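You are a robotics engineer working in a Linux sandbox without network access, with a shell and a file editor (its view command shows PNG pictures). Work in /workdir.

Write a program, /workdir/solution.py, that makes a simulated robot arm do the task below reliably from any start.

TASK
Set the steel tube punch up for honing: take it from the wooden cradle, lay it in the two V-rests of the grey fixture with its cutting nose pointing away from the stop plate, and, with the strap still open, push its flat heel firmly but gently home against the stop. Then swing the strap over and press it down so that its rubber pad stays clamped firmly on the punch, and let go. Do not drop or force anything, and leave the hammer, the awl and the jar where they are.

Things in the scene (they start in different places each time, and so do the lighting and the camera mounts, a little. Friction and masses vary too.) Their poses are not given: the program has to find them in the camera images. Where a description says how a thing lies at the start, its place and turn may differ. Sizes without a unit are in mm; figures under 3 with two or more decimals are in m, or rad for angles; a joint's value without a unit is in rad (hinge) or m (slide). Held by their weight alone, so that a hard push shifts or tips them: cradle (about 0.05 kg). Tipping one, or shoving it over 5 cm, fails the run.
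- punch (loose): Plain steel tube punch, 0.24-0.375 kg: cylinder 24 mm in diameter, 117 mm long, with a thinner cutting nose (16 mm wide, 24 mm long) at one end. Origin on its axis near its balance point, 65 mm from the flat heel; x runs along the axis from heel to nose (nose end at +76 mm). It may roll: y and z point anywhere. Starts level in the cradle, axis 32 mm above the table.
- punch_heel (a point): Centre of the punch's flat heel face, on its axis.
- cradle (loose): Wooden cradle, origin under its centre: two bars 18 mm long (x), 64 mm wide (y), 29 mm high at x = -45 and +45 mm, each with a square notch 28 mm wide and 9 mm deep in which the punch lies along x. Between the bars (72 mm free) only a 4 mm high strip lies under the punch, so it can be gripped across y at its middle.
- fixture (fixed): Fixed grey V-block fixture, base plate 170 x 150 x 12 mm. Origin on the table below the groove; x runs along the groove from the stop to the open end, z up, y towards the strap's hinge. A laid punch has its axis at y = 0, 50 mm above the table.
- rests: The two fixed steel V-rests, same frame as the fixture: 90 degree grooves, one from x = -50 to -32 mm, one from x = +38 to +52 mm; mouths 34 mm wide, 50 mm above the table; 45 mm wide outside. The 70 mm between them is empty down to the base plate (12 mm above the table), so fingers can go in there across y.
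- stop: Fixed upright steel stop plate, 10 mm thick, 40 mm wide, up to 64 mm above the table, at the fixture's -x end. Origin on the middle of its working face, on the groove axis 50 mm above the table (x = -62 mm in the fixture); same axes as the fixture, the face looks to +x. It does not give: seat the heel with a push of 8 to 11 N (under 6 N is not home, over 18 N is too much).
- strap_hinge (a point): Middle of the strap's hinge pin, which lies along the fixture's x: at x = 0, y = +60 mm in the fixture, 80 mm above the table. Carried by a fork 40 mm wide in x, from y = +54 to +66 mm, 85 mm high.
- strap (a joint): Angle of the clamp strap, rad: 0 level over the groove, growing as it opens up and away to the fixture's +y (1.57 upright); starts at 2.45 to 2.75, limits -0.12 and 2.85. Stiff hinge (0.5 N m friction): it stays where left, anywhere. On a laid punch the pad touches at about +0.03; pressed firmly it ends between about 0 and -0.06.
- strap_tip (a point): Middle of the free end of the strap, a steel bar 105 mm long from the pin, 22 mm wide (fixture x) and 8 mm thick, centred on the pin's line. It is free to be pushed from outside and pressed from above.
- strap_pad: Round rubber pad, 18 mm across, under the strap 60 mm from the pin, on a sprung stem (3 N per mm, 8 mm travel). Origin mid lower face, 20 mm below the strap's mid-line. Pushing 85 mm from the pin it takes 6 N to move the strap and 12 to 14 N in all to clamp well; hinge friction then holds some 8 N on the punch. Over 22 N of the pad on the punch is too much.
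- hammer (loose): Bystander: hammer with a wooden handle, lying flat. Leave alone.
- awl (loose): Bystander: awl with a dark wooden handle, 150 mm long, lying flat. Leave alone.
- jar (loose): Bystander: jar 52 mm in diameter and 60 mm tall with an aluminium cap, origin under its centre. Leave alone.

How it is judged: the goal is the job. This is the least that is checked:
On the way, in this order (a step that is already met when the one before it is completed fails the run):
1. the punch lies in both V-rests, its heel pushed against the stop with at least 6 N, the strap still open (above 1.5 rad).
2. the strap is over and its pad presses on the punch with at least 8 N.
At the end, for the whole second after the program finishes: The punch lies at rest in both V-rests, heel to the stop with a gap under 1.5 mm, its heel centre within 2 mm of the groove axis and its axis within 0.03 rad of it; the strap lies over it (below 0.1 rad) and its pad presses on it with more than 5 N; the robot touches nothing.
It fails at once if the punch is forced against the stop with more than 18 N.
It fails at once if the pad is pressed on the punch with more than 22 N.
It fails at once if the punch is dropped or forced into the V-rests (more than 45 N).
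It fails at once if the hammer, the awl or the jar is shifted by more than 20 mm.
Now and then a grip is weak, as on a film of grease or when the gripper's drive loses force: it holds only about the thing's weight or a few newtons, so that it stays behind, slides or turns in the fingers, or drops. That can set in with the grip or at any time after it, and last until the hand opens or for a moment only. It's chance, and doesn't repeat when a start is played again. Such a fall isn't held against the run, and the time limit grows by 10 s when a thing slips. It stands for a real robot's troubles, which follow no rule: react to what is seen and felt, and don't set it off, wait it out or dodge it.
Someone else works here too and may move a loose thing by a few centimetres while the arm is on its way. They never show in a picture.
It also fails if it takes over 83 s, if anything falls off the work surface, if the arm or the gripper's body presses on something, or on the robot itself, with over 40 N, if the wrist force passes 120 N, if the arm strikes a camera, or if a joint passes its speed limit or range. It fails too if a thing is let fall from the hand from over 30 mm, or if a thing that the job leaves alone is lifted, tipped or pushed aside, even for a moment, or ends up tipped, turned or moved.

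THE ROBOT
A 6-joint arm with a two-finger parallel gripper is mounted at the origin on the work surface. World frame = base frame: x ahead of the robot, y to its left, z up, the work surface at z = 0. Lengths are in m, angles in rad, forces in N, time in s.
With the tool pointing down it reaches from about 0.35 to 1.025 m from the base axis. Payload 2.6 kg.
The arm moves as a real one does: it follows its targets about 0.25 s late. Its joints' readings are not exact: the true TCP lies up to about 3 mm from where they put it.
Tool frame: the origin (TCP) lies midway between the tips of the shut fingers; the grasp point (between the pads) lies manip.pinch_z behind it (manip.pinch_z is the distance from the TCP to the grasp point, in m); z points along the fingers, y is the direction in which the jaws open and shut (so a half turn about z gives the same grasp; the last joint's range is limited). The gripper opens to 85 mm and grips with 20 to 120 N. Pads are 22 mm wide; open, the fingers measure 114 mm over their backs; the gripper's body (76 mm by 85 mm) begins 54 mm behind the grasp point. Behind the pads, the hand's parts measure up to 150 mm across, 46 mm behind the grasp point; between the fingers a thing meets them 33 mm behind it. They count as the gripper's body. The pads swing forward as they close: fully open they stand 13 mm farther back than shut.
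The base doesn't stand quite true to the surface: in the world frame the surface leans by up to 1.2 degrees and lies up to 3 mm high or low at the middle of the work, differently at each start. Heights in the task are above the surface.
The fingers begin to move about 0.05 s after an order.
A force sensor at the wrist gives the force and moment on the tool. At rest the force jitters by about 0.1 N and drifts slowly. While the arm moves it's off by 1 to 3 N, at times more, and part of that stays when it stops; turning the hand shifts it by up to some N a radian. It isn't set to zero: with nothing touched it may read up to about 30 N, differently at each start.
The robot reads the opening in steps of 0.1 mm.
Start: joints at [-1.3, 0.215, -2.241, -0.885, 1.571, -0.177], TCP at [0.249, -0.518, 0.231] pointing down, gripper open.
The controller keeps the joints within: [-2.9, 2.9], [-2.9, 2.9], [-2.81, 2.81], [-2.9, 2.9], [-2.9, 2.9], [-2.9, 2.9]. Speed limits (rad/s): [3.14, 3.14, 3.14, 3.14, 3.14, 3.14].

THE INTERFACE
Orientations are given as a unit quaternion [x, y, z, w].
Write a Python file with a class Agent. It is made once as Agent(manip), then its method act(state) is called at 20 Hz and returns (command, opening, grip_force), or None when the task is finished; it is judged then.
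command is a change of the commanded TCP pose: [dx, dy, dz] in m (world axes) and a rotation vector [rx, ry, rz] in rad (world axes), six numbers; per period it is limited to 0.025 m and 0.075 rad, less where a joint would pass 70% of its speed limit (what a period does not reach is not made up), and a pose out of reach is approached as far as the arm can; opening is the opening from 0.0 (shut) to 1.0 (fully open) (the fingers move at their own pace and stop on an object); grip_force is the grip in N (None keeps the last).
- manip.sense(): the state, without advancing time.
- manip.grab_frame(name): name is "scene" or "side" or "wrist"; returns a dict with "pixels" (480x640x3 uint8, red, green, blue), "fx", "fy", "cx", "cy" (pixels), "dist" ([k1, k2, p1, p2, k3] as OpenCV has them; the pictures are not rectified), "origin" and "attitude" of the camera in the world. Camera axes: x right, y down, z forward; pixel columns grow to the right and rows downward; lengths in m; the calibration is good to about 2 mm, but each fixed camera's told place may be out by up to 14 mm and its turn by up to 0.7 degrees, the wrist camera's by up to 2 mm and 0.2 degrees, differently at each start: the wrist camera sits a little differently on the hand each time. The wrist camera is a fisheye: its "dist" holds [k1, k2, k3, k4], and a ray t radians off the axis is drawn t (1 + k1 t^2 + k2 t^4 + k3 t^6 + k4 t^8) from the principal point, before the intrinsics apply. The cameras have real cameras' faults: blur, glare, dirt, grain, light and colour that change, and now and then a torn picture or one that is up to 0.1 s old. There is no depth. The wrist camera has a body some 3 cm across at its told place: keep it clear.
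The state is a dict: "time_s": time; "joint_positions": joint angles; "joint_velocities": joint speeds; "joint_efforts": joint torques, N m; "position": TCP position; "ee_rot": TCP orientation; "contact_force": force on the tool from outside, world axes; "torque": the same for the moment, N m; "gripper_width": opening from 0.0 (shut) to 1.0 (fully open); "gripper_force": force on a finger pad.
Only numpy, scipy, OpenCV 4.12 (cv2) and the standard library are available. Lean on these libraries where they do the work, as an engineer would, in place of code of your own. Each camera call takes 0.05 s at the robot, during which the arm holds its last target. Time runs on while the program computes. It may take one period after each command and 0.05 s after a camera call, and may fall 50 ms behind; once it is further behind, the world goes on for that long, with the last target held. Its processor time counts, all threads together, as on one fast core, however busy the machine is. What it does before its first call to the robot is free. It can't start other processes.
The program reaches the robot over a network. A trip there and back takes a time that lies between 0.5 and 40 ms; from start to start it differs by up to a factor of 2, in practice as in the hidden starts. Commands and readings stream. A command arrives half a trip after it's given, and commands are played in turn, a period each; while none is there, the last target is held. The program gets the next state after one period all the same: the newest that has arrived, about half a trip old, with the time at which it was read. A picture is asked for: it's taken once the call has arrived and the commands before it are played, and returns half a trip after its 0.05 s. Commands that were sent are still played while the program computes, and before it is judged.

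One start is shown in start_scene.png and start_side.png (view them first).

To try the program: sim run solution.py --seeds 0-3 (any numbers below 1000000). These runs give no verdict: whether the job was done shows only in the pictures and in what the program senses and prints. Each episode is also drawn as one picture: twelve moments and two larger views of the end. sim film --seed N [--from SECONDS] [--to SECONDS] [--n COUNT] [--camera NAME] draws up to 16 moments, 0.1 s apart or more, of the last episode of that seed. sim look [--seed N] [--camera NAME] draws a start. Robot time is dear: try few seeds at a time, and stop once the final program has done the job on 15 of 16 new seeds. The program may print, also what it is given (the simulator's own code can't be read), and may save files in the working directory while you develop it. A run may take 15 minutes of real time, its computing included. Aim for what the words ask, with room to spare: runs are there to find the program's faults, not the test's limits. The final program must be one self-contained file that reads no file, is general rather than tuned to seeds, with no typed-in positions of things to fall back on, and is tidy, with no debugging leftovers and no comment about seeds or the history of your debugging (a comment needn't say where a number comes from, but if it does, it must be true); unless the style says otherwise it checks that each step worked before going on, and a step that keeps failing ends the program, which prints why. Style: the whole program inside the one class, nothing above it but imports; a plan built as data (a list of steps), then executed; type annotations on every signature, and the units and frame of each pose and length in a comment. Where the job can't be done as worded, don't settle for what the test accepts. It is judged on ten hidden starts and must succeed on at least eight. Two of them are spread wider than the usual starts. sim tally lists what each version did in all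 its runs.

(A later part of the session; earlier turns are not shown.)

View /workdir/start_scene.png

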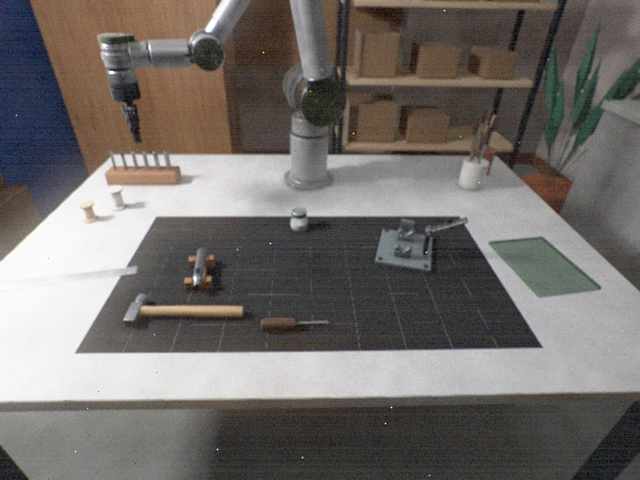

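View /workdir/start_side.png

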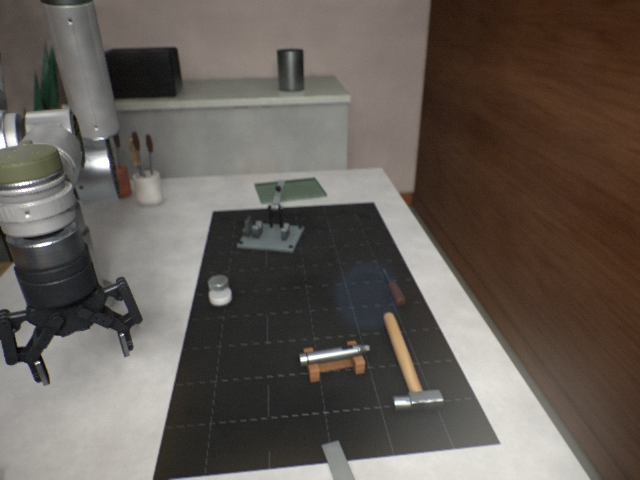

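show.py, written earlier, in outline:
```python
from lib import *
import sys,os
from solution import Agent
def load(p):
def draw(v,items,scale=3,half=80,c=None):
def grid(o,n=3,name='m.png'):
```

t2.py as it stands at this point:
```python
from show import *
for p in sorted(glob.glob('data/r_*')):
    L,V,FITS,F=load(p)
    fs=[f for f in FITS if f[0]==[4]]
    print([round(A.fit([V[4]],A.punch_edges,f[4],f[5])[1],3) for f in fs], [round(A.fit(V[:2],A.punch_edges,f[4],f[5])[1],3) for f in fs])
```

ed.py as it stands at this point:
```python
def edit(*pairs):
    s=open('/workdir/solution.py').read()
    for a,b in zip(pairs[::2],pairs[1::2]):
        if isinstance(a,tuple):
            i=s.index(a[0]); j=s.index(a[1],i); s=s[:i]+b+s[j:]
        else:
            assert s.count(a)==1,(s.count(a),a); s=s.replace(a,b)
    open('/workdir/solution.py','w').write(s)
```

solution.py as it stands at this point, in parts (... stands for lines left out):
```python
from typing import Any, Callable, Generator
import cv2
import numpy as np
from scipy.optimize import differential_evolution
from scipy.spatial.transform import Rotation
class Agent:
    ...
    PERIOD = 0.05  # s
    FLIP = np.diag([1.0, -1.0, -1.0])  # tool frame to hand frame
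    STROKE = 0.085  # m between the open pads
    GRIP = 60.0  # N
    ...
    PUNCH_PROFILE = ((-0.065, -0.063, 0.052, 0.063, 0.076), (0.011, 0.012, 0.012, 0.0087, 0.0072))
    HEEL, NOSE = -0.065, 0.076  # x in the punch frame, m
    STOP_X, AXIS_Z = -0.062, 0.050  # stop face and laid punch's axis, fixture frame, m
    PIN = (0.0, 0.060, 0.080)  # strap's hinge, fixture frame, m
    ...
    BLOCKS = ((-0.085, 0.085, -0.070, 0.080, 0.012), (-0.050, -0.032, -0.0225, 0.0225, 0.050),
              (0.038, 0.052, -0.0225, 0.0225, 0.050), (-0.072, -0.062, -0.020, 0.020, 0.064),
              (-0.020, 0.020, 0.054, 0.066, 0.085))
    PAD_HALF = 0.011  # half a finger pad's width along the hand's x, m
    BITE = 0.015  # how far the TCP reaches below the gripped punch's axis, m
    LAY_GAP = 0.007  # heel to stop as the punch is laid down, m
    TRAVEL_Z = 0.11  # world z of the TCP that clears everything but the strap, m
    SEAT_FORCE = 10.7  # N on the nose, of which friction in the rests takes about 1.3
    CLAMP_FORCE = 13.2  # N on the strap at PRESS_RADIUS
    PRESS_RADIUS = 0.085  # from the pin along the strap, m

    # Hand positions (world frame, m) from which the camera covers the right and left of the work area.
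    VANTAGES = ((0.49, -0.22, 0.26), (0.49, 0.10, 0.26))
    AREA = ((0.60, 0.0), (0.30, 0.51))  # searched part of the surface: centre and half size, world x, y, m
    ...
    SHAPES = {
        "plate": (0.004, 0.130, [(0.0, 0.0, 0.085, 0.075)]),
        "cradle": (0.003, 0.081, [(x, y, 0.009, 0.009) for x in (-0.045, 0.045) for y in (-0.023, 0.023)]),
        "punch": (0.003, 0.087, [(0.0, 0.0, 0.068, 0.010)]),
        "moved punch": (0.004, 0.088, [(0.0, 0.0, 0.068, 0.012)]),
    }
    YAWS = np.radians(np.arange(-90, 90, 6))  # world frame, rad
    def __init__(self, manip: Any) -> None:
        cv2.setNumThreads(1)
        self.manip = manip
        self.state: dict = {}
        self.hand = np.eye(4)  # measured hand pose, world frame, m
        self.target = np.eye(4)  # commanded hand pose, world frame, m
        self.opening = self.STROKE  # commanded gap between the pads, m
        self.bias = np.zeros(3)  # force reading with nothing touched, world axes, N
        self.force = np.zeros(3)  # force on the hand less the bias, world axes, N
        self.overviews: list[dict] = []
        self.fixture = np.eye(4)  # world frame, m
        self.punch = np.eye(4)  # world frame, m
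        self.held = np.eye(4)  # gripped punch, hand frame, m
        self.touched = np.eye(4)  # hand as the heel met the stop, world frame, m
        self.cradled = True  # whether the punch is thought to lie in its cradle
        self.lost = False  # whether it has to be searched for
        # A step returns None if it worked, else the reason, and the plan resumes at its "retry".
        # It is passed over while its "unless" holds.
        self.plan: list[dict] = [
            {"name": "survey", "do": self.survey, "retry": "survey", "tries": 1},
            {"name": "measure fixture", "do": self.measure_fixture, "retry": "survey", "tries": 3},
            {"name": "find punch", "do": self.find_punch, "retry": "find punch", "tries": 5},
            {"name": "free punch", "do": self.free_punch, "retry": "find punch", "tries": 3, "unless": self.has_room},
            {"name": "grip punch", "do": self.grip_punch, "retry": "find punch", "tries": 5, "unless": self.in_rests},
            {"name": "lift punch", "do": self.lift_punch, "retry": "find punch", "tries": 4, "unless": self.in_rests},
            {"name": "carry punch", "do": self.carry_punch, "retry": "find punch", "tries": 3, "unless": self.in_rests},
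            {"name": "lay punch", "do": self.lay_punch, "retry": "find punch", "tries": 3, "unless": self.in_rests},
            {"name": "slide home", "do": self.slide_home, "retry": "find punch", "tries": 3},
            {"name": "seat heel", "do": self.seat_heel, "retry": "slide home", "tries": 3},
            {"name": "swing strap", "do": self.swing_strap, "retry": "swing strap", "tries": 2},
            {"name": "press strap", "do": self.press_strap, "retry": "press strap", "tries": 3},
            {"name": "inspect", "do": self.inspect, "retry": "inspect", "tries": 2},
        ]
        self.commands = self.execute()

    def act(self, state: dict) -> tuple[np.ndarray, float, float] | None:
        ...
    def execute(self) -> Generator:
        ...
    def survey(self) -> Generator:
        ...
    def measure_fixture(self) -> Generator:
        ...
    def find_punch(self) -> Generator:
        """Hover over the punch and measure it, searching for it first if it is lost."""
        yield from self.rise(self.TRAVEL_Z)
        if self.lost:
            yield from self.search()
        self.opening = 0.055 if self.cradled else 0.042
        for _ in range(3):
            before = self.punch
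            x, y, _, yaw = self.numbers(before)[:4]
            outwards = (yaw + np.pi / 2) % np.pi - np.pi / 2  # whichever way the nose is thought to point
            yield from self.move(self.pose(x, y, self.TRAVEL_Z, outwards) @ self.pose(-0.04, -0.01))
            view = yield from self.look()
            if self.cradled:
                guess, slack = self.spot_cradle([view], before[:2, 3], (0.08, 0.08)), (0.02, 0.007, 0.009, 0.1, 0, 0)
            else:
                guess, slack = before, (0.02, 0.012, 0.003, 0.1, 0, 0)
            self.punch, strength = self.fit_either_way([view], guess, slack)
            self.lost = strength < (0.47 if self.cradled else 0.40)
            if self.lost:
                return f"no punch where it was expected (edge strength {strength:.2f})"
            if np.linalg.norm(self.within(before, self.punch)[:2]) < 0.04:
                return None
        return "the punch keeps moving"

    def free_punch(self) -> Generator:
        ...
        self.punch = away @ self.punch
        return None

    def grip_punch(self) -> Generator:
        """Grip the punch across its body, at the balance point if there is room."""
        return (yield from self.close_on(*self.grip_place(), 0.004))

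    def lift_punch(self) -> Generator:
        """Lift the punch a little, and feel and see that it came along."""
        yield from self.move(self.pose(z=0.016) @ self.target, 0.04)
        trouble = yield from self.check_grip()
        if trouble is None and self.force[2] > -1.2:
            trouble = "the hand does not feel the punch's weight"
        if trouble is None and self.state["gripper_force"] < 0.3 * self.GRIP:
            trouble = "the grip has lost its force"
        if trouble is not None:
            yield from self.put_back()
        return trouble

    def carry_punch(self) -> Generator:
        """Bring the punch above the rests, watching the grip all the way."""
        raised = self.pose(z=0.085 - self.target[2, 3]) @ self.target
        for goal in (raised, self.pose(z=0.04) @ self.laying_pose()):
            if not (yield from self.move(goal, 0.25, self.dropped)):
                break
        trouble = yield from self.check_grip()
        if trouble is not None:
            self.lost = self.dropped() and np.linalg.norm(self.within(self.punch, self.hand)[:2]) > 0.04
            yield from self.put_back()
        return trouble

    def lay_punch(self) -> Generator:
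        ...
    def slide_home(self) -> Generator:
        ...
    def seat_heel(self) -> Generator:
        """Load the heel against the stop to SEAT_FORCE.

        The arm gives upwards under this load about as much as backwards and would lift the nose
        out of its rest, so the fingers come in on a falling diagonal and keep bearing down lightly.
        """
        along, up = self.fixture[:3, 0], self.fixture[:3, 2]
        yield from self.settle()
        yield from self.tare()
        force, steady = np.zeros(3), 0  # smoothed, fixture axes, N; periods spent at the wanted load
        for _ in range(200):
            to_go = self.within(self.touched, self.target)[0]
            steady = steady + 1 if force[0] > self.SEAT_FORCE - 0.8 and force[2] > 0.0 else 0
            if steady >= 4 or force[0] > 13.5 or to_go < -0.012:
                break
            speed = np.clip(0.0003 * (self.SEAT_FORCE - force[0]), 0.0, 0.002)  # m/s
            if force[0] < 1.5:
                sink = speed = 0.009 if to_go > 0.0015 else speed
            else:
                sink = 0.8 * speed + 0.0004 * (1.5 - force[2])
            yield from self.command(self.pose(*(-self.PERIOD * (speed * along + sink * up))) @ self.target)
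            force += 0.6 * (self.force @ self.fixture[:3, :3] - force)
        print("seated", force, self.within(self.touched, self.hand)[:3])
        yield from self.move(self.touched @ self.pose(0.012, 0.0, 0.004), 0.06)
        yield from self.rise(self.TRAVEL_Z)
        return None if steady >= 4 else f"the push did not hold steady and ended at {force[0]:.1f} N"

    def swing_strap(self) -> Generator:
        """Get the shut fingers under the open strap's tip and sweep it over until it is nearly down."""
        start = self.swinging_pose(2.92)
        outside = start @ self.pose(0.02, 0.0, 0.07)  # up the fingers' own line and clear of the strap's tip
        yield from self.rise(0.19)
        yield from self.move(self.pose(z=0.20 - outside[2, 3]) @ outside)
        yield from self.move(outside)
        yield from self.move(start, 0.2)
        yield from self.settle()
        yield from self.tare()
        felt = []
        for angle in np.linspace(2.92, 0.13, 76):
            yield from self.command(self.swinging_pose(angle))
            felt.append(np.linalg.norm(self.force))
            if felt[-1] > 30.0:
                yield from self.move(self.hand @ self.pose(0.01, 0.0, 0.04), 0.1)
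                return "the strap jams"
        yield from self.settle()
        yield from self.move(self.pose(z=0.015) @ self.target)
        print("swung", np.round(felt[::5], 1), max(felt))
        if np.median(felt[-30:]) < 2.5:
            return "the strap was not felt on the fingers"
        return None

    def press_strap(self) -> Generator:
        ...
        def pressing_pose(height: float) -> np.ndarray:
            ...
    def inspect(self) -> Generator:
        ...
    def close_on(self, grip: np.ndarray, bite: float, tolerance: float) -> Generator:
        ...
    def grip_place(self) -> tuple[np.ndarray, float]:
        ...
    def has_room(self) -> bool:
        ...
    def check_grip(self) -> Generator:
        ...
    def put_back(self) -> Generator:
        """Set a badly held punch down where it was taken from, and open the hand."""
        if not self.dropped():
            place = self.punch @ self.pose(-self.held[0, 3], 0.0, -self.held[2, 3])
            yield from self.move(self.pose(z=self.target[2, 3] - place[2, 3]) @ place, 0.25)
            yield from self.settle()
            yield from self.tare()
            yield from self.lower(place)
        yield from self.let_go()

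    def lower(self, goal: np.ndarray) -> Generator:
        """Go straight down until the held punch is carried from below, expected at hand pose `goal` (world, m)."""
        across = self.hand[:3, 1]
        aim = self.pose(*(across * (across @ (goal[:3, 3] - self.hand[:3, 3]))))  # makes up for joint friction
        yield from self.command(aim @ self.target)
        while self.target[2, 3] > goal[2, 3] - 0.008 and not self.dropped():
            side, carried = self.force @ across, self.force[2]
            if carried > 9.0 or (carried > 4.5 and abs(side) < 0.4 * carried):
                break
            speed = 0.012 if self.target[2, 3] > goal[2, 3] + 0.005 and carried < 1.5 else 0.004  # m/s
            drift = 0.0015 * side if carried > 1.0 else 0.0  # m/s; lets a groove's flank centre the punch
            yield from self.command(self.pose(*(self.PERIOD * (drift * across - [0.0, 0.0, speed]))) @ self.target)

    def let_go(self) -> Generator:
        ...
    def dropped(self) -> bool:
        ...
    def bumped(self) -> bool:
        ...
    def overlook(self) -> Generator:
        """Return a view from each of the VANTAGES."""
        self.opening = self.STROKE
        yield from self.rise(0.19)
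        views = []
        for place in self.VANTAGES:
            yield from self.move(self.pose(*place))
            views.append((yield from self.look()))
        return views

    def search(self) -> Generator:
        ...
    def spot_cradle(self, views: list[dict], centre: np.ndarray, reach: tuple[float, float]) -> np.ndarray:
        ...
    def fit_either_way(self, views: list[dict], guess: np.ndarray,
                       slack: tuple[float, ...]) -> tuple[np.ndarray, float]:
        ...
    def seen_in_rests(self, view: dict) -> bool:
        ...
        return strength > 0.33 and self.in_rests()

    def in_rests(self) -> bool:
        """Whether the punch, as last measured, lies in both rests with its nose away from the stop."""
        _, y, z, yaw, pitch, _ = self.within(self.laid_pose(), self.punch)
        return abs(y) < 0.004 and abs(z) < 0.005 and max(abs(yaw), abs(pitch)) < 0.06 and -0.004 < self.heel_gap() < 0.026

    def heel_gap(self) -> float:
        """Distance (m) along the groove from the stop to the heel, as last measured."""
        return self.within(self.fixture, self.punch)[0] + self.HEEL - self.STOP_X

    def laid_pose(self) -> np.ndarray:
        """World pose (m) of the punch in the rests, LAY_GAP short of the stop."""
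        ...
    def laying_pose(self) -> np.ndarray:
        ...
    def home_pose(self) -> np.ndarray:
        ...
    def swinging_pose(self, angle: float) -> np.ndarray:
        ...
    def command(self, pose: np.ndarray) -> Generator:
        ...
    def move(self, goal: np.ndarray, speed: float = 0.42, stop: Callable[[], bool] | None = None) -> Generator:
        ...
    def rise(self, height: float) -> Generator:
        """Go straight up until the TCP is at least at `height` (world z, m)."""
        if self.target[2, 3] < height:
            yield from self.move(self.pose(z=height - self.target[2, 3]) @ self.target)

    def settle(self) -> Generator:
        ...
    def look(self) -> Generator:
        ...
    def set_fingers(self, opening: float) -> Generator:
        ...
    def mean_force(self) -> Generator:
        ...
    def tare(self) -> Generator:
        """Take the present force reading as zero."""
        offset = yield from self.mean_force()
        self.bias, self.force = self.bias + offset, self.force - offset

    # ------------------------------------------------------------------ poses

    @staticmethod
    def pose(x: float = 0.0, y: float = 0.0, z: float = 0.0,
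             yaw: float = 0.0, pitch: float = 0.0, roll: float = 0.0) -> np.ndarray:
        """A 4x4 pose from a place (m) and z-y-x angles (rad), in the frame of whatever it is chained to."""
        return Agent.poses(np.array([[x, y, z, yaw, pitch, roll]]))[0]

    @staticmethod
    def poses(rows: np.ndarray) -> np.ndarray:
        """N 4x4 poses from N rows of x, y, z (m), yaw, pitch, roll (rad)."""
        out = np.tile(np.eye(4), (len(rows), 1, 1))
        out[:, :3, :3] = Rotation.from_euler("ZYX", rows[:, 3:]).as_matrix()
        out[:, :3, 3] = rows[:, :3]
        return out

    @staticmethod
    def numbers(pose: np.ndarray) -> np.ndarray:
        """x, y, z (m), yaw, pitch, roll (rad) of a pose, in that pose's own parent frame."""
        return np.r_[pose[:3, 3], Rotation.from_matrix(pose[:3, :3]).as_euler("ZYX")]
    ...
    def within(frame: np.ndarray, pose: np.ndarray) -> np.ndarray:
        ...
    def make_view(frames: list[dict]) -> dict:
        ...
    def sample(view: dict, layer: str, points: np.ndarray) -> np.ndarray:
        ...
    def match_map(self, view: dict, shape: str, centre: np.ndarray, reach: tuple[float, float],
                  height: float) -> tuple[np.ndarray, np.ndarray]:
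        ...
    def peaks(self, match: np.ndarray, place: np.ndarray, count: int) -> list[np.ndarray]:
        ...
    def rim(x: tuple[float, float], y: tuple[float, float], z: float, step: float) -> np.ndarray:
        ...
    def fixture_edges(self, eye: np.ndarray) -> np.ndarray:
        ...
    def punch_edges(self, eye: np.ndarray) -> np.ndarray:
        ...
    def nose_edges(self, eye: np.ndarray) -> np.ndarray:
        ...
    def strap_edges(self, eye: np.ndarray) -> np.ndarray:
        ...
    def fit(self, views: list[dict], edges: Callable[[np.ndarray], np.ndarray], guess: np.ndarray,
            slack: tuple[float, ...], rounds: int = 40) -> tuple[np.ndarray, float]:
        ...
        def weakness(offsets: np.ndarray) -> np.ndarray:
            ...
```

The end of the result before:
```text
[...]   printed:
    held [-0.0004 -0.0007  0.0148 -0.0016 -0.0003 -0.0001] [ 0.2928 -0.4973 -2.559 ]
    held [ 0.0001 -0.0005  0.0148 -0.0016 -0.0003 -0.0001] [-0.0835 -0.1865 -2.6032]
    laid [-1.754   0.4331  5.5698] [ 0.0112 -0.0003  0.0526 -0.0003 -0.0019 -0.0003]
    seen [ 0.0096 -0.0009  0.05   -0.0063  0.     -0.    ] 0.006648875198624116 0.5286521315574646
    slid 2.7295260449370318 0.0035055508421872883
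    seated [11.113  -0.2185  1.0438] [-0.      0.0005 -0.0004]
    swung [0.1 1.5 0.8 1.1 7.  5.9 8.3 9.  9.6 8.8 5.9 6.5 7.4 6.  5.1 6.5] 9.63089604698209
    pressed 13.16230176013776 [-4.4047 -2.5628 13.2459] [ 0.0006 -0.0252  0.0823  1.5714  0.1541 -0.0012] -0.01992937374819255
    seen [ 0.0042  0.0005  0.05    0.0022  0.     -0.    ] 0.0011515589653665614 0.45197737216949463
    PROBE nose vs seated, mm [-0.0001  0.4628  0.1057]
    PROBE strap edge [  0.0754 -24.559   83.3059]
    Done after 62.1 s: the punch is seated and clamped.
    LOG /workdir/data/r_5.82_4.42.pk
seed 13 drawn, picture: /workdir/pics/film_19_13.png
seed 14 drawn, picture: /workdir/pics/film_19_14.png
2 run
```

```bash
cd /workdir; cat > t2.py <<'E'
from show import *
for p in sorted(glob.glob('data/r_*'),key=os.path.getmtime)[1:]:
    L,V,FITS,F=load(p)
    f4=max([f for f in FITS if f[0]==[4]],key=lambda f:f[3]); f5=[f for f in FITS if f[0]==[5]][0]
    sl=(.004,.003,.01,.03,0,0)
    z=[A.fit([V[k] for k in ks],A.punch_edges,f5[2],sl,60)[0][2,3]*1e3 for ks in ([4],[5],[4,5],[0,1],[0,1,4,5])]
    print(p,'used %.1f %.1f'%(f4[2][2,3]*1e3,f5[2][2,3]*1e3),np.round(z,1),round(f4[3],2),round(f5[3],2))
E
python3 t2.py; f=data/r_-2.32_20.53.pk;  python3 show.py $f 3;  python3 show.py $f t 20.8 23.5 2
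```

View /workdir/m.png

```text
data/r_2.52_-8.42.pk used 25.5 28.5 [25.5 28.1 27.7 32.  30.9] 0.62 0.54
data/r_2.03_-10.57.pk used 21.2 22.8 [21.1 23.  21.8 26.6 23.9] 0.58 0.47
data/r_-4.67_11.99.pk used 33.4 36.4 [34.6 35.9 35.4 38.2 36. ] 0.64 0.59
data/r_3.05_15.61.pk used 28.5 31.0 [28.6 30.9 31.  36.3 36.4] 0.65 0.64
data/r_-4.68_-3.12.pk used 32.6 34.3 [32.6 34.3 33.6 35.  35.8] 0.65 0.59
data/r_-0.20_0.39.pk used 31.8 33.4 [31.8 33.3 32.6 40.7 34.6] 0.66 0.52
data/r_-7.04_4.52.pk used 27.4 28.5 [27.6 28.5 27.6 34.8 31.8] 0.68 0.56
data/r_3.76_11.71.pk used 35.1 35.6 [35.5 35.5 35.5 39.1 36.8] 0.75 0.7
data/r_-2.32_20.53.pk used 31.4 32.3 [31.3 32.3 32.  35.5 33.7] 0.73 0.7
data/r_5.82_4.42.pk used 32.2 33.4 [32.6 33.4 33.1 36.  33.3] 0.7 0.67
20.81 lay_pu cmd [ 9.25  0.2  69.01] at [10.58  0.81 39.35] F [ 0.3 -0.1  2.1] w 40.0 g 0
20.91 lay_pu cmd [ 8.99  0.04 86.05] at [ 9.33  0.64 41.93] F [-0.4 -0.   0.5] w 40.0 g 0
21.01 lay_pu cmd [ 8.82 -0.07 97.33] at [11.45  0.67 55.71] F [ 0.2 -0.4  1.7] w 40.0 g 0
21.11 lay_pu cmd [ 8.79 -0.08 99.01] at [12.01  0.75 71.14] F [ 0.2 -0.1  3.1] w 40.0 g 0
21.21 lay_pu cmd [ 8.79 -0.08 99.01] at [12.63  0.67 85.32] F [1.1 0.7 2.5] w 40.0 g 0
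21.31 lay_pu cmd [ 8.79 -0.08 99.01] at [11.93  0.54 93.51] F [0.3 0.5 2.7] w 40.0 g 0
21.41 lay_pu cmd [ 8.79 -0.08 99.01] at [10.39  0.42 96.27] F [-0.6 -0.   2.7] w 40.0 g 0
21.51 lay_pu cmd [ 8.79 -0.08 99.01] at [ 9.63  0.32 97.36] F [ 0.1 -0.2  2.2] w 40.0 g 0
21.61 lay_pu cmd [ 8.79 -0.08 99.01] at [ 9.32  0.32 97.96] F [ 0.1 -0.1  2.2] w 40.0 g 0
21.71 lay_pu cmd [ 8.79 -0.08 99.01] at [ 9.23  0.28 98.32] F [ 0.  -0.   2.4] w 40.0 g 0
21.98 slide_ cmd [14.9  -0.11 98.43] at [ 9.25  0.27 98.89] F [0.3 0.  2.4] w 40.0 g 0
22.08 slide_ cmd [30.41 -0.17 96.97] at [ 9.17  0.26 98.85] F [0.4 0.1 2.5] w 28.0 g 0
22.18 slide_ cmd [51.16 -0.25 95.02] at [ 9.34  0.4  98.22] F [-0.8 -0.1  0.8] w 13.0 g 0
22.28 slide_ cmd [72.95 -0.34 92.97] at [ 20.79   1.14 100.76] F [-0.1 -0.1  3.2] w 0.3 g 0
22.38 slide_ cmd [91.61 -0.41 91.21] at [35.49  2.12 98.96] F [-0.7  0.5  3.9] w 0.0 g 0
22.48 slide_ cmd [102.94  -0.46  90.14] at [53.51  2.94 96.97] F [-0.3  1.5  2.7] w 0.0 g 0
22.58 slide_ cmd [104.56  -0.46  89.36] at [72.13  2.92 95.01] F [-0.4  0.7  3.3] w 0.0 g 0
22.68 slide_ cmd [104.63  -0.41  84.79] at [87.2   2.86 93.31] F [1.3 0.3 0.7] w 0.0 g 0
22.78 slide_ cmd [104.75  -0.34  77.03] at [96.27  2.76 91.97] F [0.8 0.9 2.4] w 0.0 g 0
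22.88 slide_ cmd [104.89  -0.25  67.49] at [100.85   2.14  88.93] F [ 0.8 -0.1  3.5] w 0.0 g 0
22.98 slide_ cmd [105.05  -0.16  57.6 ] at [101.58   1.35  81.81] F [0.5 1.  2.2] w 0.0 g 0
23.08 slide_ cmd [105.18  -0.08  48.77] at [102.77   0.84  73.9 ] F [-0.1  0.8  1.9] w 0.0 g 0
23.18 slide_ cmd [105.28  -0.02  42.43] at [104.11   0.55  65.53] F [ 0.2 -0.3  2.7] w 0.0 g 0
23.28 slide_ cmd [105.31   0.    40.  ] at [104.48   0.43  56.44] F [-0.6 -0.2  1.9] w 0.0 g 0
23.38 slide_ cmd [105.31   0.    40.  ] at [104.75   0.39  48.74] F [-0.   0.1  0.7] w 0.0 g 0
23.48 slide_ cmd [105.31   0.    40.  ] at [104.97   0.4   43.72] F [0.1 0.3 1.7] w 0.0 g 0
```

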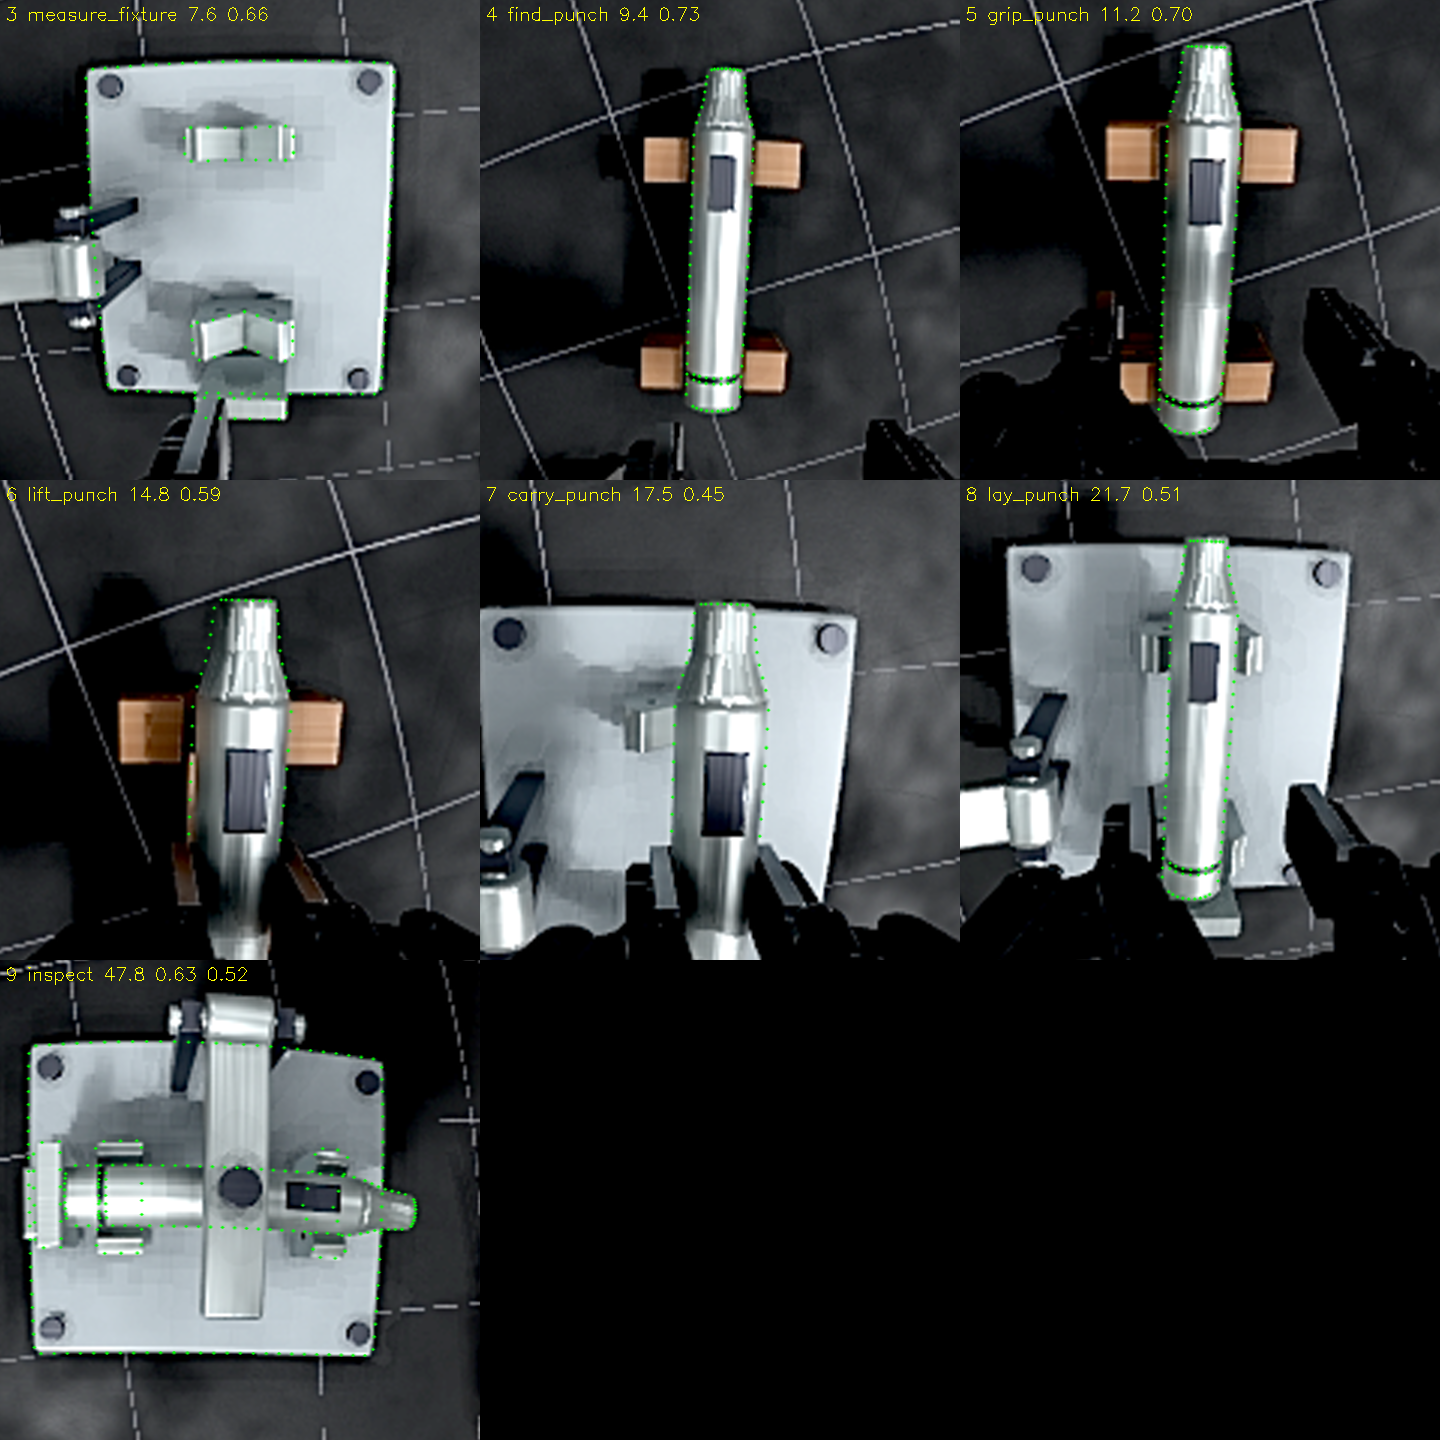

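```bash
cd /workdir; python3 - <<'E'
from ed import edit
edit('SEAT_FORCE = 10.7  # N on the nose, of which friction in the rests takes about 1.3','SEAT_FORCE = 10.0  # N on the nose, of which friction in the rests takes about 1',
'goal[2, 3] + 0.005 and carried','goal[2, 3] + 0.006 and carried',
'''        yield from self.rise(self.TRAVEL_Z)
        if self.lost:''','''        yield from self.rise(self.travel_height())
        if self.lost:''',
'self.pose(x, y, self.TRAVEL_Z, outwards)','self.pose(x, y, self.travel_height(), outwards)',
('        raised = self.pose(z=0.085','            if not (yield from self.move(goal, 0.25'),'''        height = self.travel_height() - 0.025
        above = self.pose(z=0.04) @ self.laying_pose()
        route = [self.at_height(self.target, height), self.at_height(above, max(height, above[2, 3])), above]
        for goal in route if height > self.TRAVEL_Z else route[::2]:
''',
'''self.move(self.pose(z=self.target[2, 3] - place[2, 3]) @ place, 0.25)''','''self.move(self.at_height(place, self.target[2, 3]), 0.25)''',
'''        yield from self.rise(0.19)
        yield from self.move(self.pose(z=0.20 - outside[2, 3]) @ outside)''','''        yield from self.rise(self.HIGH_Z)
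        yield from self.move(self.at_height(outside, self.HIGH_Z))''',
'''        yield from self.rise(0.19)
        views''','''        yield from self.rise(self.HIGH_Z)
        views''',
'''self.move(self.pose(z=height - self.target[2, 3]) @ self.target)''','''self.move(self.at_height(self.target, height))''',
'''    SEAT_FORCE =''','''    HIGH_Z = 0.20  # world z of the TCP that clears the strap too, m
    SEAT_FORCE =''',
'''    def heel_gap''','''    def travel_height(self) -> float:
        """World z (m) at which the TCP can pass between the punch and the rests."""
        return self.HIGH_Z if self.within(self.fixture, self.punch)[1] > 0.03 else self.TRAVEL_Z

    def heel_gap''',
'''    @staticmethod
    def numbers''','''    @staticmethod
    def at_height(pose: np.ndarray, height: float) -> np.ndarray:
        """A world pose (m) moved straight up or down to `height` (world z, m)."""
        return Agent.pose(z=height - pose[2, 3]) @ pose

    @staticmethod
    def numbers''')
E
cat > f_multi.py <<'E'

VERB=0
def FAULT(s,c):
    import os
    if not hasattr(s,'mode'):
        s.mode=MODES[int(abs(s.L[0]['contact_force'][1])*10)%len(MODES)]; print('MODE',s.mode)
    t=s.state['time_s']; y=s.within(s.fixture,s.hand)[1]
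    if s.fault is None and ((s.mode[0]=='y' and s.cur=='carry_punch' and y>s.mode[1]) or (s.mode[0]=='lift' and s.cur=='lift_punch')):
        s.fault=t; print('   INJECT',s.mode,y); globals()['VERB']=1
    if s.fault is not None and t<s.fault+s.mode[2]: return c[0],s.mode[3]/85,c[2]
    return c
E
(cat f_multi.py; echo "MODES=[('y',-.055,.15,26),('y',-.03,.15,26)]") > f1.py; python3 build.py f1.py; sim run dev.py --seeds 15-17 | grep -v "swung\|pressed"
(cat f_multi.py; echo "MODES=[('lift',0,1.1,25)]") > f1.py; python3 build.py f1.py; sim run dev.py --seeds 18 | grep -v "swung\|pressed"
```

```text
seed 15: ran (50.19 s, 2.81 s of it while the program computed)
  peaks (forces smoothed over 0.04 s; joint_speed as a share of its limit): {'wrist_N': 37.41, 'joint_speed': 0.33}
  printed:
    [0.0] > survey
    MODE ('y', -0.055, 0.15, 26)
    [4.2] > measure_fixture
    [8.0] > find_punch
    [10.1] > grip_punch
    [14.4] > lift_punch
    held [ 0.0002  0.0019  0.0148 -0.0015  0.0003 -0.0003] [ 0.3601  0.0832 -2.7737]
    [15.5] > carry_punch
       INJECT ('y', -0.055, 0.15, 26) -0.04751191062926477
    19.6 s, carry punch: the punch slipped out of the fingers
    [19.6] > find_punch
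        fit punch_edges [8, 9] [ 0.4746 -0.2374  0.031  -0.2564  0.      0.    ] 0.387
        fit punch_edges [8, 9] [ 0.4464 -0.224   0.036   2.8652  0.      0.    ] 0.442
        fit punch_edges [8, 9] [ 0.4268 -0.201   0.011  -0.2851 -0.031  -0.    ] 0.658
        fit punch_edges [8, 9] [ 0.4371 -0.2035  0.012   2.8587 -0.0217  0.    ] 0.607
        fit punch_edges [8, 9] [ 0.4538 -0.2106  0.0208 -0.4999 -0.2943  0.    ] 0.422
        fit punch_edges [8, 9] [ 0.4538 -0.2083  0.017   2.8418  0.0753  0.    ] 0.562
        fit punch_edges [8, 9] [ 0.7998  0.3663  0.0292 -1.4511  0.1535  0.    ] 0.356
        fit punch_edges [8, 9] [ 0.7998  0.3438  0.0293  1.6785 -0.2123  0.    ] 0.326
        fit punch_edges [8, 9] [ 0.7972 -0.336   0.0294 -1.6907 -0.2031  0.    ] 0.305
        fit punch_edges [8, 9] [ 0.7967 -0.3621  0.0292  1.4609  0.0958 -0.    ] 0.321
        fit punch_edges [10] [ 0.4275 -0.2005  0.008  -0.2888  0.      0.    ] 0.606
        fit punch_edges [10] [ 0.4365 -0.2035  0.0082  2.8299  0.      0.    ] 0.511
    [28.5] > grip_punch
        fit punch_edges [11] [ 0.4278 -0.2005  0.0066 -0.2913  0.      0.    ] 0.568
    31.2 s, grip punch: the fingers met something on the way down
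    [31.2] > find_punch
        fit punch_edges [12] [ 0.4264 -0.2004  0.0038 -0.2918  0.      0.    ] 0.623
        fit punch_edges [12] [ 0.4364 -0.2032  0.0064  2.8363  0.      0.    ] 0.507
    [33.0] > grip_punch
        fit punch_edges [13] [ 0.428  -0.2005  0.0065 -0.2903  0.      0.    ] 0.575
    35.6 s, grip punch: the fingers met something on the way down
    [35.6] > find_punch
        fit punch_edges [14] [ 0.4263 -0.2     0.0036 -0.293   0.      0.    ] 0.622
        fit punch_edges [14] [ 0.4364 -0.2026  0.0057  2.8561  0.      0.    ] 0.504
    [37.4] > grip_punch
        fit punch_edges [15] [ 0.4279 -0.2006  0.0065 -0.2911  0.      0.    ] 0.569
    40.0 s, grip punch: the fingers met something on the way down
    [40.0] > find_punch
        fit punch_edges [16] [ 0.4261 -0.2     0.0037 -0.2949  0.      0.    ] 0.631
        fit punch_edges [16] [ 0.4363 -0.2026  0.0058  2.8503  0.      0.    ] 0.512
    [41.9] > grip_punch
        fit punch_edges [17] [ 0.4279 -0.2005  0.0065 -0.2911  0.      0.    ] 0.577
    44.5 s, grip punch: the fingers met something on the way down
    [44.5] > find_punch
        fit punch_edges [18] [ 0.4263 -0.2004  0.0036 -0.2839  0.      0.    ] 0.624
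        fit punch_edges [18] [ 0.4362 -0.203   0.0049  2.8664  0.      0.    ] 0.503
    [46.3] > grip_punch
        fit punch_edges [19] [ 0.4277 -0.2006  0.0064 -0.2917  0.      0.    ] 0.567
    48.9 s, grip punch: the fingers met something on the way down
    Giving up: 'grip punch' failed 5 times.
    LOG /workdir/data/r_-2.02_-1.84.pk
seed 16: ran (65.08 s, 7.21 s of it while the program computed)
  peaks (forces smoothed over 0.04 s; joint_speed as a share of its limit): {'wrist_N': 4.48, 'joint_speed': 0.45}
  printed:
    [0.0] > survey
    MODE ('y', -0.03, 0.15, 26)
    [4.2] > measure_fixture
    [8.2] > find_punch
    [10.9] > grip_punch
    [15.0] > lift_punch
    held [-0.0011  0.0011  0.0148 -0.0016  0.0004 -0.0003] [ 0.0957 -0.182  -3.2485]
    [16.1] > carry_punch
       INJECT ('y', -0.03, 0.15, 26) -0.024807511622387146
    20.9 s, carry punch: the punch slipped out of the fingers
    [20.9] > find_punch
        fit punch_edges [8, 9] [ 0.5837 -0.2459  0.0218  0.7446  0.      0.    ] 0.376
        fit punch_edges [8, 9] [ 0.5749 -0.2525  0.021  -2.5078  0.      0.    ] 0.396
        fit punch_edges [8, 9] [ 0.8171  0.1458  0.002  -1.6905 -0.2584  0.    ] 0.295
        fit punch_edges [8, 9] [ 0.8188  0.148  -0.0007  1.6671 -0.1726  0.    ] 0.302
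        fit punch_edges [8, 9] [ 0.8188  0.2318 -0.0007 -1.5957 -0.0858  0.    ] 0.285
        fit punch_edges [8, 9] [ 0.8184  0.2432 -0.002   1.4902  0.0795  0.    ] 0.292
        fit punch_edges [8, 9] [ 0.4883  0.2607  0.0474  0.2427  0.259  -0.    ] 0.487
        fit punch_edges [8, 9] [ 0.4872  0.2586  0.0496 -2.9487 -0.2093  0.    ] 0.424
        fit punch_edges [8, 9] [ 0.7872  0.1416  0.0459 -1.5624 -0.0258 -0.    ] 0.288
        fit punch_edges [8, 9] [ 0.7965  0.1497  0.0335  1.5607 -0.0038 -0.    ] 0.286
        fit punch_edges [10] [ 0.4948  0.2574  0.0465  0.153   0.258  -0.0229] 0.256
        fit punch_edges [10] [ 0.5033  0.2579  0.0424 -2.9943 -0.2579  0.0244] 0.233
    29.7 s, find punch: no punch where it was expected (edge strength 0.26)
    [29.7] > find_punch
        fit punch_edges [11, 12] [ 0.5837 -0.2459  0.0213  0.7432  0.      0.    ] 0.369
        fit punch_edges [11, 12] [ 0.5753 -0.2526  0.021  -2.5085  0.      0.    ] 0.377
        fit punch_edges [11, 12] [ 0.7559 -0.4848  0.0045  0.0363 -0.0691 -0.    ] 0.307
        fit punch_edges [11, 12] [ 0.7809 -0.4846  0.0057  3.0702 -0.1409  0.    ] 0.333
        fit punch_edges [11, 12] [ 0.812   0.0739  0.0103 -1.4923  0.1166 -0.    ] 0.31
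        fit punch_edges [11, 12] [0.8297 0.1034 0.0247 1.4734 0.2059 0.    ] 0.277
        fit punch_edges [11, 12] [0.4727 0.2626 0.0465 0.2652 0.2999 0.    ] 0.46
        fit punch_edges [11, 12] [ 0.4864  0.2543  0.051  -2.8386 -0.2479  0.    ] 0.401
        fit punch_edges [11, 12] [ 0.7932  0.1378  0.0374 -1.6842 -0.1907  0.    ] 0.303
        fit punch_edges [11, 12] [ 0.7993  0.1498  0.029   1.6366 -0.1169  0.    ] 0.303
        fit punch_edges [13] [ 0.4622  0.2515  0.048   0.1756  0.2987 -0.0264] 0.297
        fit punch_edges [13] [ 0.4859  0.2551  0.0407 -2.9453 -0.2992  0.0203] 0.282
    38.3 s, find punch: no punch where it was expected (edge strength 0.30)
    [38.3] > find_punch
        fit punch_edges [14, 15] [ 0.5837 -0.246   0.021   0.7438  0.      0.    ] 0.369
        fit punch_edges [14, 15] [ 0.5731 -0.2518  0.021  -2.449   0.      0.    ] 0.374
        fit punch_edges [14, 15] [ 0.812   0.0741  0.0101 -1.4963  0.1119  0.    ] 0.305
        fit punch_edges [14, 15] [ 0.8208  0.0682 -0.0019  1.553   0.0098  0.    ] 0.29
        fit punch_edges [14, 15] [ 0.8172  0.1453  0.002  -1.6907 -0.258   0.    ] 0.311
        fit punch_edges [14, 15] [ 0.8121  0.1627  0.0095  1.5859 -0.0532  0.    ] 0.31
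        fit punch_edges [14, 15] [0.4729 0.2623 0.0473 0.2769 0.2993 0.    ] 0.476
        fit punch_edges [14, 15] [ 0.4875  0.254   0.0528 -2.8577 -0.2851  0.    ] 0.407
        fit punch_edges [14, 15] [ 0.7862  0.3298  0.0437 -1.4519  0.108   0.    ] 0.341
        fit punch_edges [14, 15] [ 0.7865  0.3259  0.0434  1.5913 -0.0464  0.    ] 0.321
        fit punch_edges [16] [ 0.4624  0.2514  0.0482  0.1772  0.2979 -0.0293] 0.307
        fit punch_edges [16] [ 0.4693  0.2552  0.0514 -2.9664 -0.2978  0.03  ] 0.278
    46.9 s, find punch: no punch where it was expected (edge strength 0.31)
    [46.9] > find_punch
        fit punch_edges [17, 18] [ 0.5819 -0.244   0.0229  0.7094  0.      0.    ] 0.375
        fit punch_edges [17, 18] [ 0.5734 -0.2513  0.021  -2.4622  0.      0.    ] 0.386
        fit punch_edges [17, 18] [ 0.8168  0.1449  0.0029 -1.6905 -0.2525 -0.    ] 0.303
        fit punch_edges [17, 18] [ 0.8161  0.1474  0.0039  1.6005 -0.0596  0.    ] 0.285
        fit punch_edges [17, 18] [ 0.8123  0.0743  0.0101 -1.4944  0.1012 -0.    ] 0.302
        fit punch_edges [17, 18] [0.8267 0.0919 0.0299 1.5449 0.1084 0.    ] 0.277
        fit punch_edges [17, 18] [0.4729 0.2626 0.0468 0.2688 0.2993 0.    ] 0.495
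        fit punch_edges [17, 18] [ 0.4887  0.2542  0.0519 -3.051  -0.1634  0.    ] 0.428
        fit punch_edges [17, 18] [ 0.5671 -0.2537  0.029   0.8297 -0.2716  0.    ] 0.37
        fit punch_edges [17, 18] [ 0.5733 -0.2499  0.0301 -2.4141  0.2324  0.    ] 0.398
        fit punch_edges [19] [ 0.4624  0.2519  0.0477  0.1697  0.2979 -0.0292] 0.305
        fit punch_edges [19] [ 0.4686  0.2552  0.0508 -2.9727 -0.2979  0.0294] 0.271
    55.2 s, find punch: no punch where it was expected (edge strength 0.30)
    [55.2] > find_punch
        fit punch_edges [20, 21] [ 0.5835 -0.2458  0.0211  0.7441  0.      0.    ] 0.367
        fit punch_edges [20, 21] [ 0.5731 -0.2516  0.0217 -2.4331  0.      0.    ] 0.368
        fit punch_edges [20, 21] [ 0.8168  0.075   0.0034 -1.5764 -0.0239  0.    ] 0.296
        fit punch_edges [20, 21] [ 0.8112  0.0681  0.0129  1.5675 -0.0124 -0.    ] 0.285
        fit punch_edges [20, 21] [ 0.3327  0.4779 -0.0019  0.0281 -0.0354 -0.    ] 0.355
        fit punch_edges [20, 21] [ 0.3532  0.478  -0.0014  3.1311 -0.0149  0.    ] 0.318
        fit punch_edges [20, 21] [0.4734 0.261  0.0483 0.2772 0.299  0.    ] 0.472
        fit punch_edges [20, 21] [ 0.4864  0.2574  0.0497 -2.8617 -0.2847  0.    ] 0.41
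        fit punch_edges [20, 21] [ 0.786   0.1413  0.0474 -1.5712 -0.021   0.    ] 0.299
        fit punch_edges [20, 21] [ 0.799   0.1503  0.0298  1.6284 -0.109  -0.    ] 0.308
        fit punch_edges [22] [ 0.4938  0.2575  0.0456  0.1726  0.2975 -0.0307] 0.32
        fit punch_edges [22] [ 0.4704  0.2539  0.0529 -2.969  -0.2975  0.0307] 0.302
    63.7 s, find punch: no punch where it was expected (edge strength 0.32)
    Giving up: 'find punch' failed 5 times.
    LOG /workdir/data/r_5.19_-1.33.pk
seed 17: ran (66.59 s, 9.65 s of it while the program computed)
  peaks (forces smoothed over 0.04 s; joint_speed as a share of its limit): {'wrist_N': 4.03, 'joint_speed': 0.37}
  printed:
    [0.0] > survey
    MODE ('y', -0.055, 0.15, 26)
    [4.2] > measure_fixture
    [7.6] > find_punch
    [9.7] > grip_punch
    [14.0] > lift_punch
    held [-0.0006 -0.0001  0.0148 -0.0016  0.0003 -0.0003] [ 0.2497  0.7343 -3.3039]
    [15.1] > carry_punch
       INJECT ('y', -0.055, 0.15, 26) -0.0526029751341168
    18.9 s, carry punch: the punch slipped out of the fingers
    [18.9] > find_punch
        fit punch_edges [8, 9] [ 0.7308 -0.3351  0.0247 -0.2175  0.      0.    ] 0.42
        fit punch_edges [8, 9] [ 0.7398 -0.3396  0.0234  2.9273  0.      0.    ] 0.444
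        fit punch_edges [8, 9] [ 0.628  -0.4822 -0.0019 -0.0225 -0.0084  0.    ] 0.369
        fit punch_edges [8, 9] [ 0.6528 -0.4809 -0.002  -3.0463  0.0684  0.    ] 0.354
        fit punch_edges [8, 9] [ 0.5    -0.4804 -0.0011  0.1196 -0.0837  0.    ] 0.348
        fit punch_edges [8, 9] [ 0.4984 -0.4823 -0.002  -3.0433  0.0837  0.    ] 0.361
        fit punch_edges [8, 9] [ 0.4175 -0.215   0.0293  0.1955 -0.2898 -0.    ] 0.36
        fit punch_edges [8, 9] [ 0.4365 -0.2103  0.0373 -2.8982  0.2997  0.    ] 0.388
        fit punch_edges [8, 9] [ 0.8939  0.5001  0.041  -1.6193 -0.1082  0.    ] 0.252
        fit punch_edges [8, 9] [ 0.8979  0.4994  0.0371  1.6524 -0.1505  0.    ] 0.26
        fit punch_edges [10] [ 0.6739 -0.3324  0.023  -0.0411  0.      0.    ] 0.294
        fit punch_edges [10] [ 0.6846 -0.3311  0.021   3.0418  0.      0.    ] 0.315
    28.1 s, find punch: no punch where it was expected (edge strength 0.32)
    [28.1] > find_punch
        fit punch_edges [11, 12] [ 0.7309 -0.3371  0.0234 -0.2142  0.      0.    ] 0.42
        fit punch_edges [11, 12] [ 0.7397 -0.339   0.0238  2.9269  0.      0.    ] 0.45
        fit punch_edges [11, 12] [ 0.8142  0.1496  0.0131 -1.6901 -0.2635  0.    ] 0.31
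        fit punch_edges [11, 12] [ 0.8211  0.1694  0.0038  1.6866 -0.2197  0.    ] 0.291
        fit punch_edges [11, 12] [ 0.8148  0.0743  0.0128 -1.4541  0.1364  0.    ] 0.29
        fit punch_edges [11, 12] [ 0.8305  0.0824  0.0298  1.6887 -0.146   0.    ] 0.28
        fit punch_edges [11, 12] [ 0.4171 -0.2146  0.0292  0.1959 -0.2996  0.    ] 0.367
        fit punch_edges [11, 12] [ 0.4365 -0.2096  0.0382 -2.8936  0.2993  0.    ] 0.388
        fit punch_edges [11, 12] [ 0.8937  0.4963  0.0412 -1.669  -0.1556  0.    ] 0.253
        fit punch_edges [11, 12] [ 0.8915  0.4937  0.0441  1.6487 -0.1554  0.    ] 0.264
        fit punch_edges [13] [ 0.6748 -0.3259  0.0303 -0.2041  0.      0.    ] 0.354
        fit punch_edges [13] [ 0.6862 -0.3267  0.0347  2.9543  0.      0.    ] 0.353
    37.1 s, find punch: no punch where it was expected (edge strength 0.35)
    [37.1] > find_punch
        fit punch_edges [14, 15] [ 0.7315 -0.3375  0.023  -0.2193  0.      0.    ] 0.418
        fit punch_edges [14, 15] [ 0.7394 -0.3389  0.0241  2.9267  0.      0.    ] 0.448
        fit punch_edges [14, 15] [ 0.628  -0.4815 -0.0018 -0.0151 -0.0039  0.    ] 0.371
        fit punch_edges [14, 15] [ 0.6527 -0.4805 -0.002  -3.0442  0.0597  0.    ] 0.359
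        fit punch_edges [14, 15] [ 0.8218  0.1443  0.0024 -1.6448 -0.1717  0.    ] 0.322
        fit punch_edges [14, 15] [ 0.8148  0.1631  0.0131  1.5662 -0.034   0.    ] 0.294
        fit punch_edges [14, 15] [ 0.4167 -0.2143  0.0292  0.1996 -0.2985  0.    ] 0.359
        fit punch_edges [14, 15] [ 0.4369 -0.2097  0.0383 -2.8913  0.2992  0.    ] 0.391
        fit punch_edges [14, 15] [ 0.8101  0.1741  0.0605 -1.5623  0.0499 -0.    ] 0.28
        fit punch_edges [14, 15] [0.7994 0.1635 0.0366 1.4917 0.0824 0.    ] 0.28
        fit punch_edges [16] [ 0.6734 -0.3323  0.021  -0.0352  0.      0.    ] 0.288
        fit punch_edges [16] [ 0.6852 -0.3312  0.021   3.0419  0.      0.    ] 0.319
    46.4 s, find punch: no punch where it was expected (edge strength 0.32)
    [46.4] > find_punch
        fit punch_edges [17, 18] [ 0.7315 -0.3373  0.0233 -0.2156  0.      0.    ] 0.417
        fit punch_edges [17, 18] [ 0.7396 -0.3392  0.0236  2.9272  0.      0.    ] 0.447
        fit punch_edges [17, 18] [ 0.8233  0.1512  0.0004 -1.6832 -0.2274  0.    ] 0.314
        fit punch_edges [17, 18] [0.8326 0.1786 0.0269 1.5379 0.0859 0.    ] 0.281
        fit punch_edges [17, 18] [ 0.8147  0.0743  0.013  -1.458   0.1322  0.    ] 0.294
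        fit punch_edges [17, 18] [0.833  0.101  0.0264 1.4701 0.174  0.    ] 0.278
        fit punch_edges [17, 18] [ 0.4175 -0.2146  0.0294  0.1945 -0.2925  0.    ] 0.365
        fit punch_edges [17, 18] [ 0.4364 -0.2098  0.038  -2.894   0.2989  0.    ] 0.39
        fit punch_edges [17, 18] [ 0.8911  0.4926  0.0441 -1.69   -0.1708 -0.    ] 0.254
        fit punch_edges [17, 18] [ 0.8925  0.4953  0.043   1.6503 -0.1511  0.    ] 0.262
        fit punch_edges [19] [ 0.6769 -0.3247  0.0368 -0.2002  0.      0.    ] 0.35
        fit punch_edges [19] [ 0.6849 -0.3297  0.021   2.9988  0.      0.    ] 0.342
    55.6 s, find punch: no punch where it was expected (edge strength 0.35)
    [55.6] > find_punch
        fit punch_edges [20, 21] [ 0.737  -0.3383  0.0236 -0.2144  0.      0.    ] 0.428
        fit punch_edges [20, 21] [ 0.7395 -0.3392  0.0238  2.9274  0.      0.    ] 0.455
        fit punch_edges [20, 21] [ 0.8169  0.4397  0.0099 -1.6898 -0.2188  0.    ] 0.393
        fit punch_edges [20, 21] [ 0.8185  0.4317  0.008   1.4514  0.1928 -0.    ] 0.351
        fit punch_edges [20, 21] [ 0.8156  0.1488  0.0121 -1.6903 -0.2232  0.    ] 0.317
        fit punch_edges [20, 21] [ 0.8152  0.1625  0.0123  1.5468 -0.0051 -0.    ] 0.311
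        fit punch_edges [20, 21] [ 0.4178 -0.2145  0.0295  0.1984 -0.2972 -0.    ] 0.362
        fit punch_edges [20, 21] [ 0.4367 -0.2097  0.0376 -2.8925  0.2998  0.    ] 0.388
        fit punch_edges [20, 21] [ 0.7985  0.3593  0.0381 -1.4517  0.1077  0.    ] 0.337
        fit punch_edges [20, 21] [ 0.803   0.3559  0.031   1.5991 -0.0984 -0.    ] 0.327
        fit punch_edges [22] [ 0.6763 -0.3249  0.0335 -0.1998  0.      0.    ] 0.341
        fit punch_edges [22] [ 0.6861 -0.3253  0.039   2.9371  0.      0.    ] 0.352
    64.7 s, find punch: no punch where it was expected (edge strength 0.35)
    Giving up: 'find punch' failed 5 times.
    LOG /workdir/data/r_11.77_1.61.pk
seed 15 drawn, picture: /workdir/pics/film_22_15.png
seed 16 drawn, picture: /workdir/pics/film_22_16.png
seed 17 drawn, picture: /workdir/pics/film_22_17.png
3 run
seed 18: ran (59.32 s, 1.85 s of it while the program computed)
  peaks (forces smoothed over 0.04 s; joint_speed as a share of its limit): {'wrist_N': 19.09, 'joint_speed': 0.34}
  printed:
    [0.0] > survey
    MODE ('lift', 0, 1.1, 25)
    [4.2] > measure_fixture
    [7.8] > find_punch
    [9.8] > grip_punch
    [14.1] > lift_punch
       INJECT ('lift', 0, 1.1, 25) -0.222770855764954
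        fit nose_edges [6] [ 0.5237 -0.1339  0.0475  0.1297  0.0002  0.0001] 0.477
        fit nose_edges [6] [ 0.524  -0.1349  0.0423  0.1297 -0.0077  0.0001] 0.522
    held [-0.0008  0.002   0.0148 -0.0016  0.0003 -0.0004] [ 0.1174 -0.0627 -0.1738]
    17.0 s, lift punch: the hand does not feel the punch's weight
    [17.0] > find_punch
        fit punch_edges [7] [ 0.5242 -0.1355  0.0311  0.1231  0.      0.    ] 0.642
        fit punch_edges [7] [ 0.5341 -0.1342  0.0331 -3.0156  0.      0.    ] 0.521
    [18.8] > grip_punch
        fit punch_edges [8] [ 0.5244 -0.1356  0.0316  0.1274  0.      0.    ] 0.596
    [23.1] > lift_punch
        fit nose_edges [9] [ 0.5253 -0.1359  0.0472  0.1274  0.0003  0.0002] 0.555
        fit nose_edges [9] [ 0.5252 -0.1359  0.0483  0.1274  0.0202  0.0002] 0.558
    held [ 0.0003 -0.001   0.0148 -0.0015  0.0003 -0.0004] [ 0.1827 -0.1801 -3.032 ]
    [24.3] > carry_punch
        fit nose_edges [10] [ 0.6498  0.0626  0.0917 -0.2448 -0.014   0.0068] 0.414
        fit nose_edges [10] [ 0.6511  0.0614  0.0778 -0.2455 -0.1268  0.0068] 0.467
    held [ 0.0002 -0.0012  0.0148 -0.0015  0.0003 -0.0004] [-0.8458  0.8319 -2.7623]
    [27.1] > lay_punch
    laid [-1.0107  2.2797  5.5219] [ 0.0108  0.0006  0.0505  0.0005 -0.0016  0.0021]
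        fit punch_edges [11] [ 0.6499  0.0636  0.0518 -0.2516 -0.0141  0.007 ] 0.529
    seen [ 0.01    0.0012  0.05   -0.0068  0.      0.    ] 0.006968768767817934 0.5288683176040649
    [32.6] > slide_home
    slid 3.1888775615896643 0.00296567865812003
    [37.1] > seat_heel
    seated [10.0118  1.3385  1.059 ] [-0.      0.0006 -0.0003]
    [42.0] > swing_strap
    [51.2] > press_strap
    [56.6] > inspect
        fit fixture_edges [12] [ 0.6424  0.0629  0.0016 -0.2431 -0.0141  0.0069] 0.595
        fit punch_edges [12] [ 0.6457  0.0624  0.0517 -0.2421 -0.0141  0.0068] 0.5
    seen [0.004  0.0006 0.05   0.0011 0.     0.    ] 0.0009934549439485352 0.5004444718360901
    Done after 58.0 s: the punch is seated and clamped.
    LOG /workdir/data/r_-5.02_-8.38.pk
seed 18 drawn, picture: /workdir/pics/film_23_18.png
1 run
```

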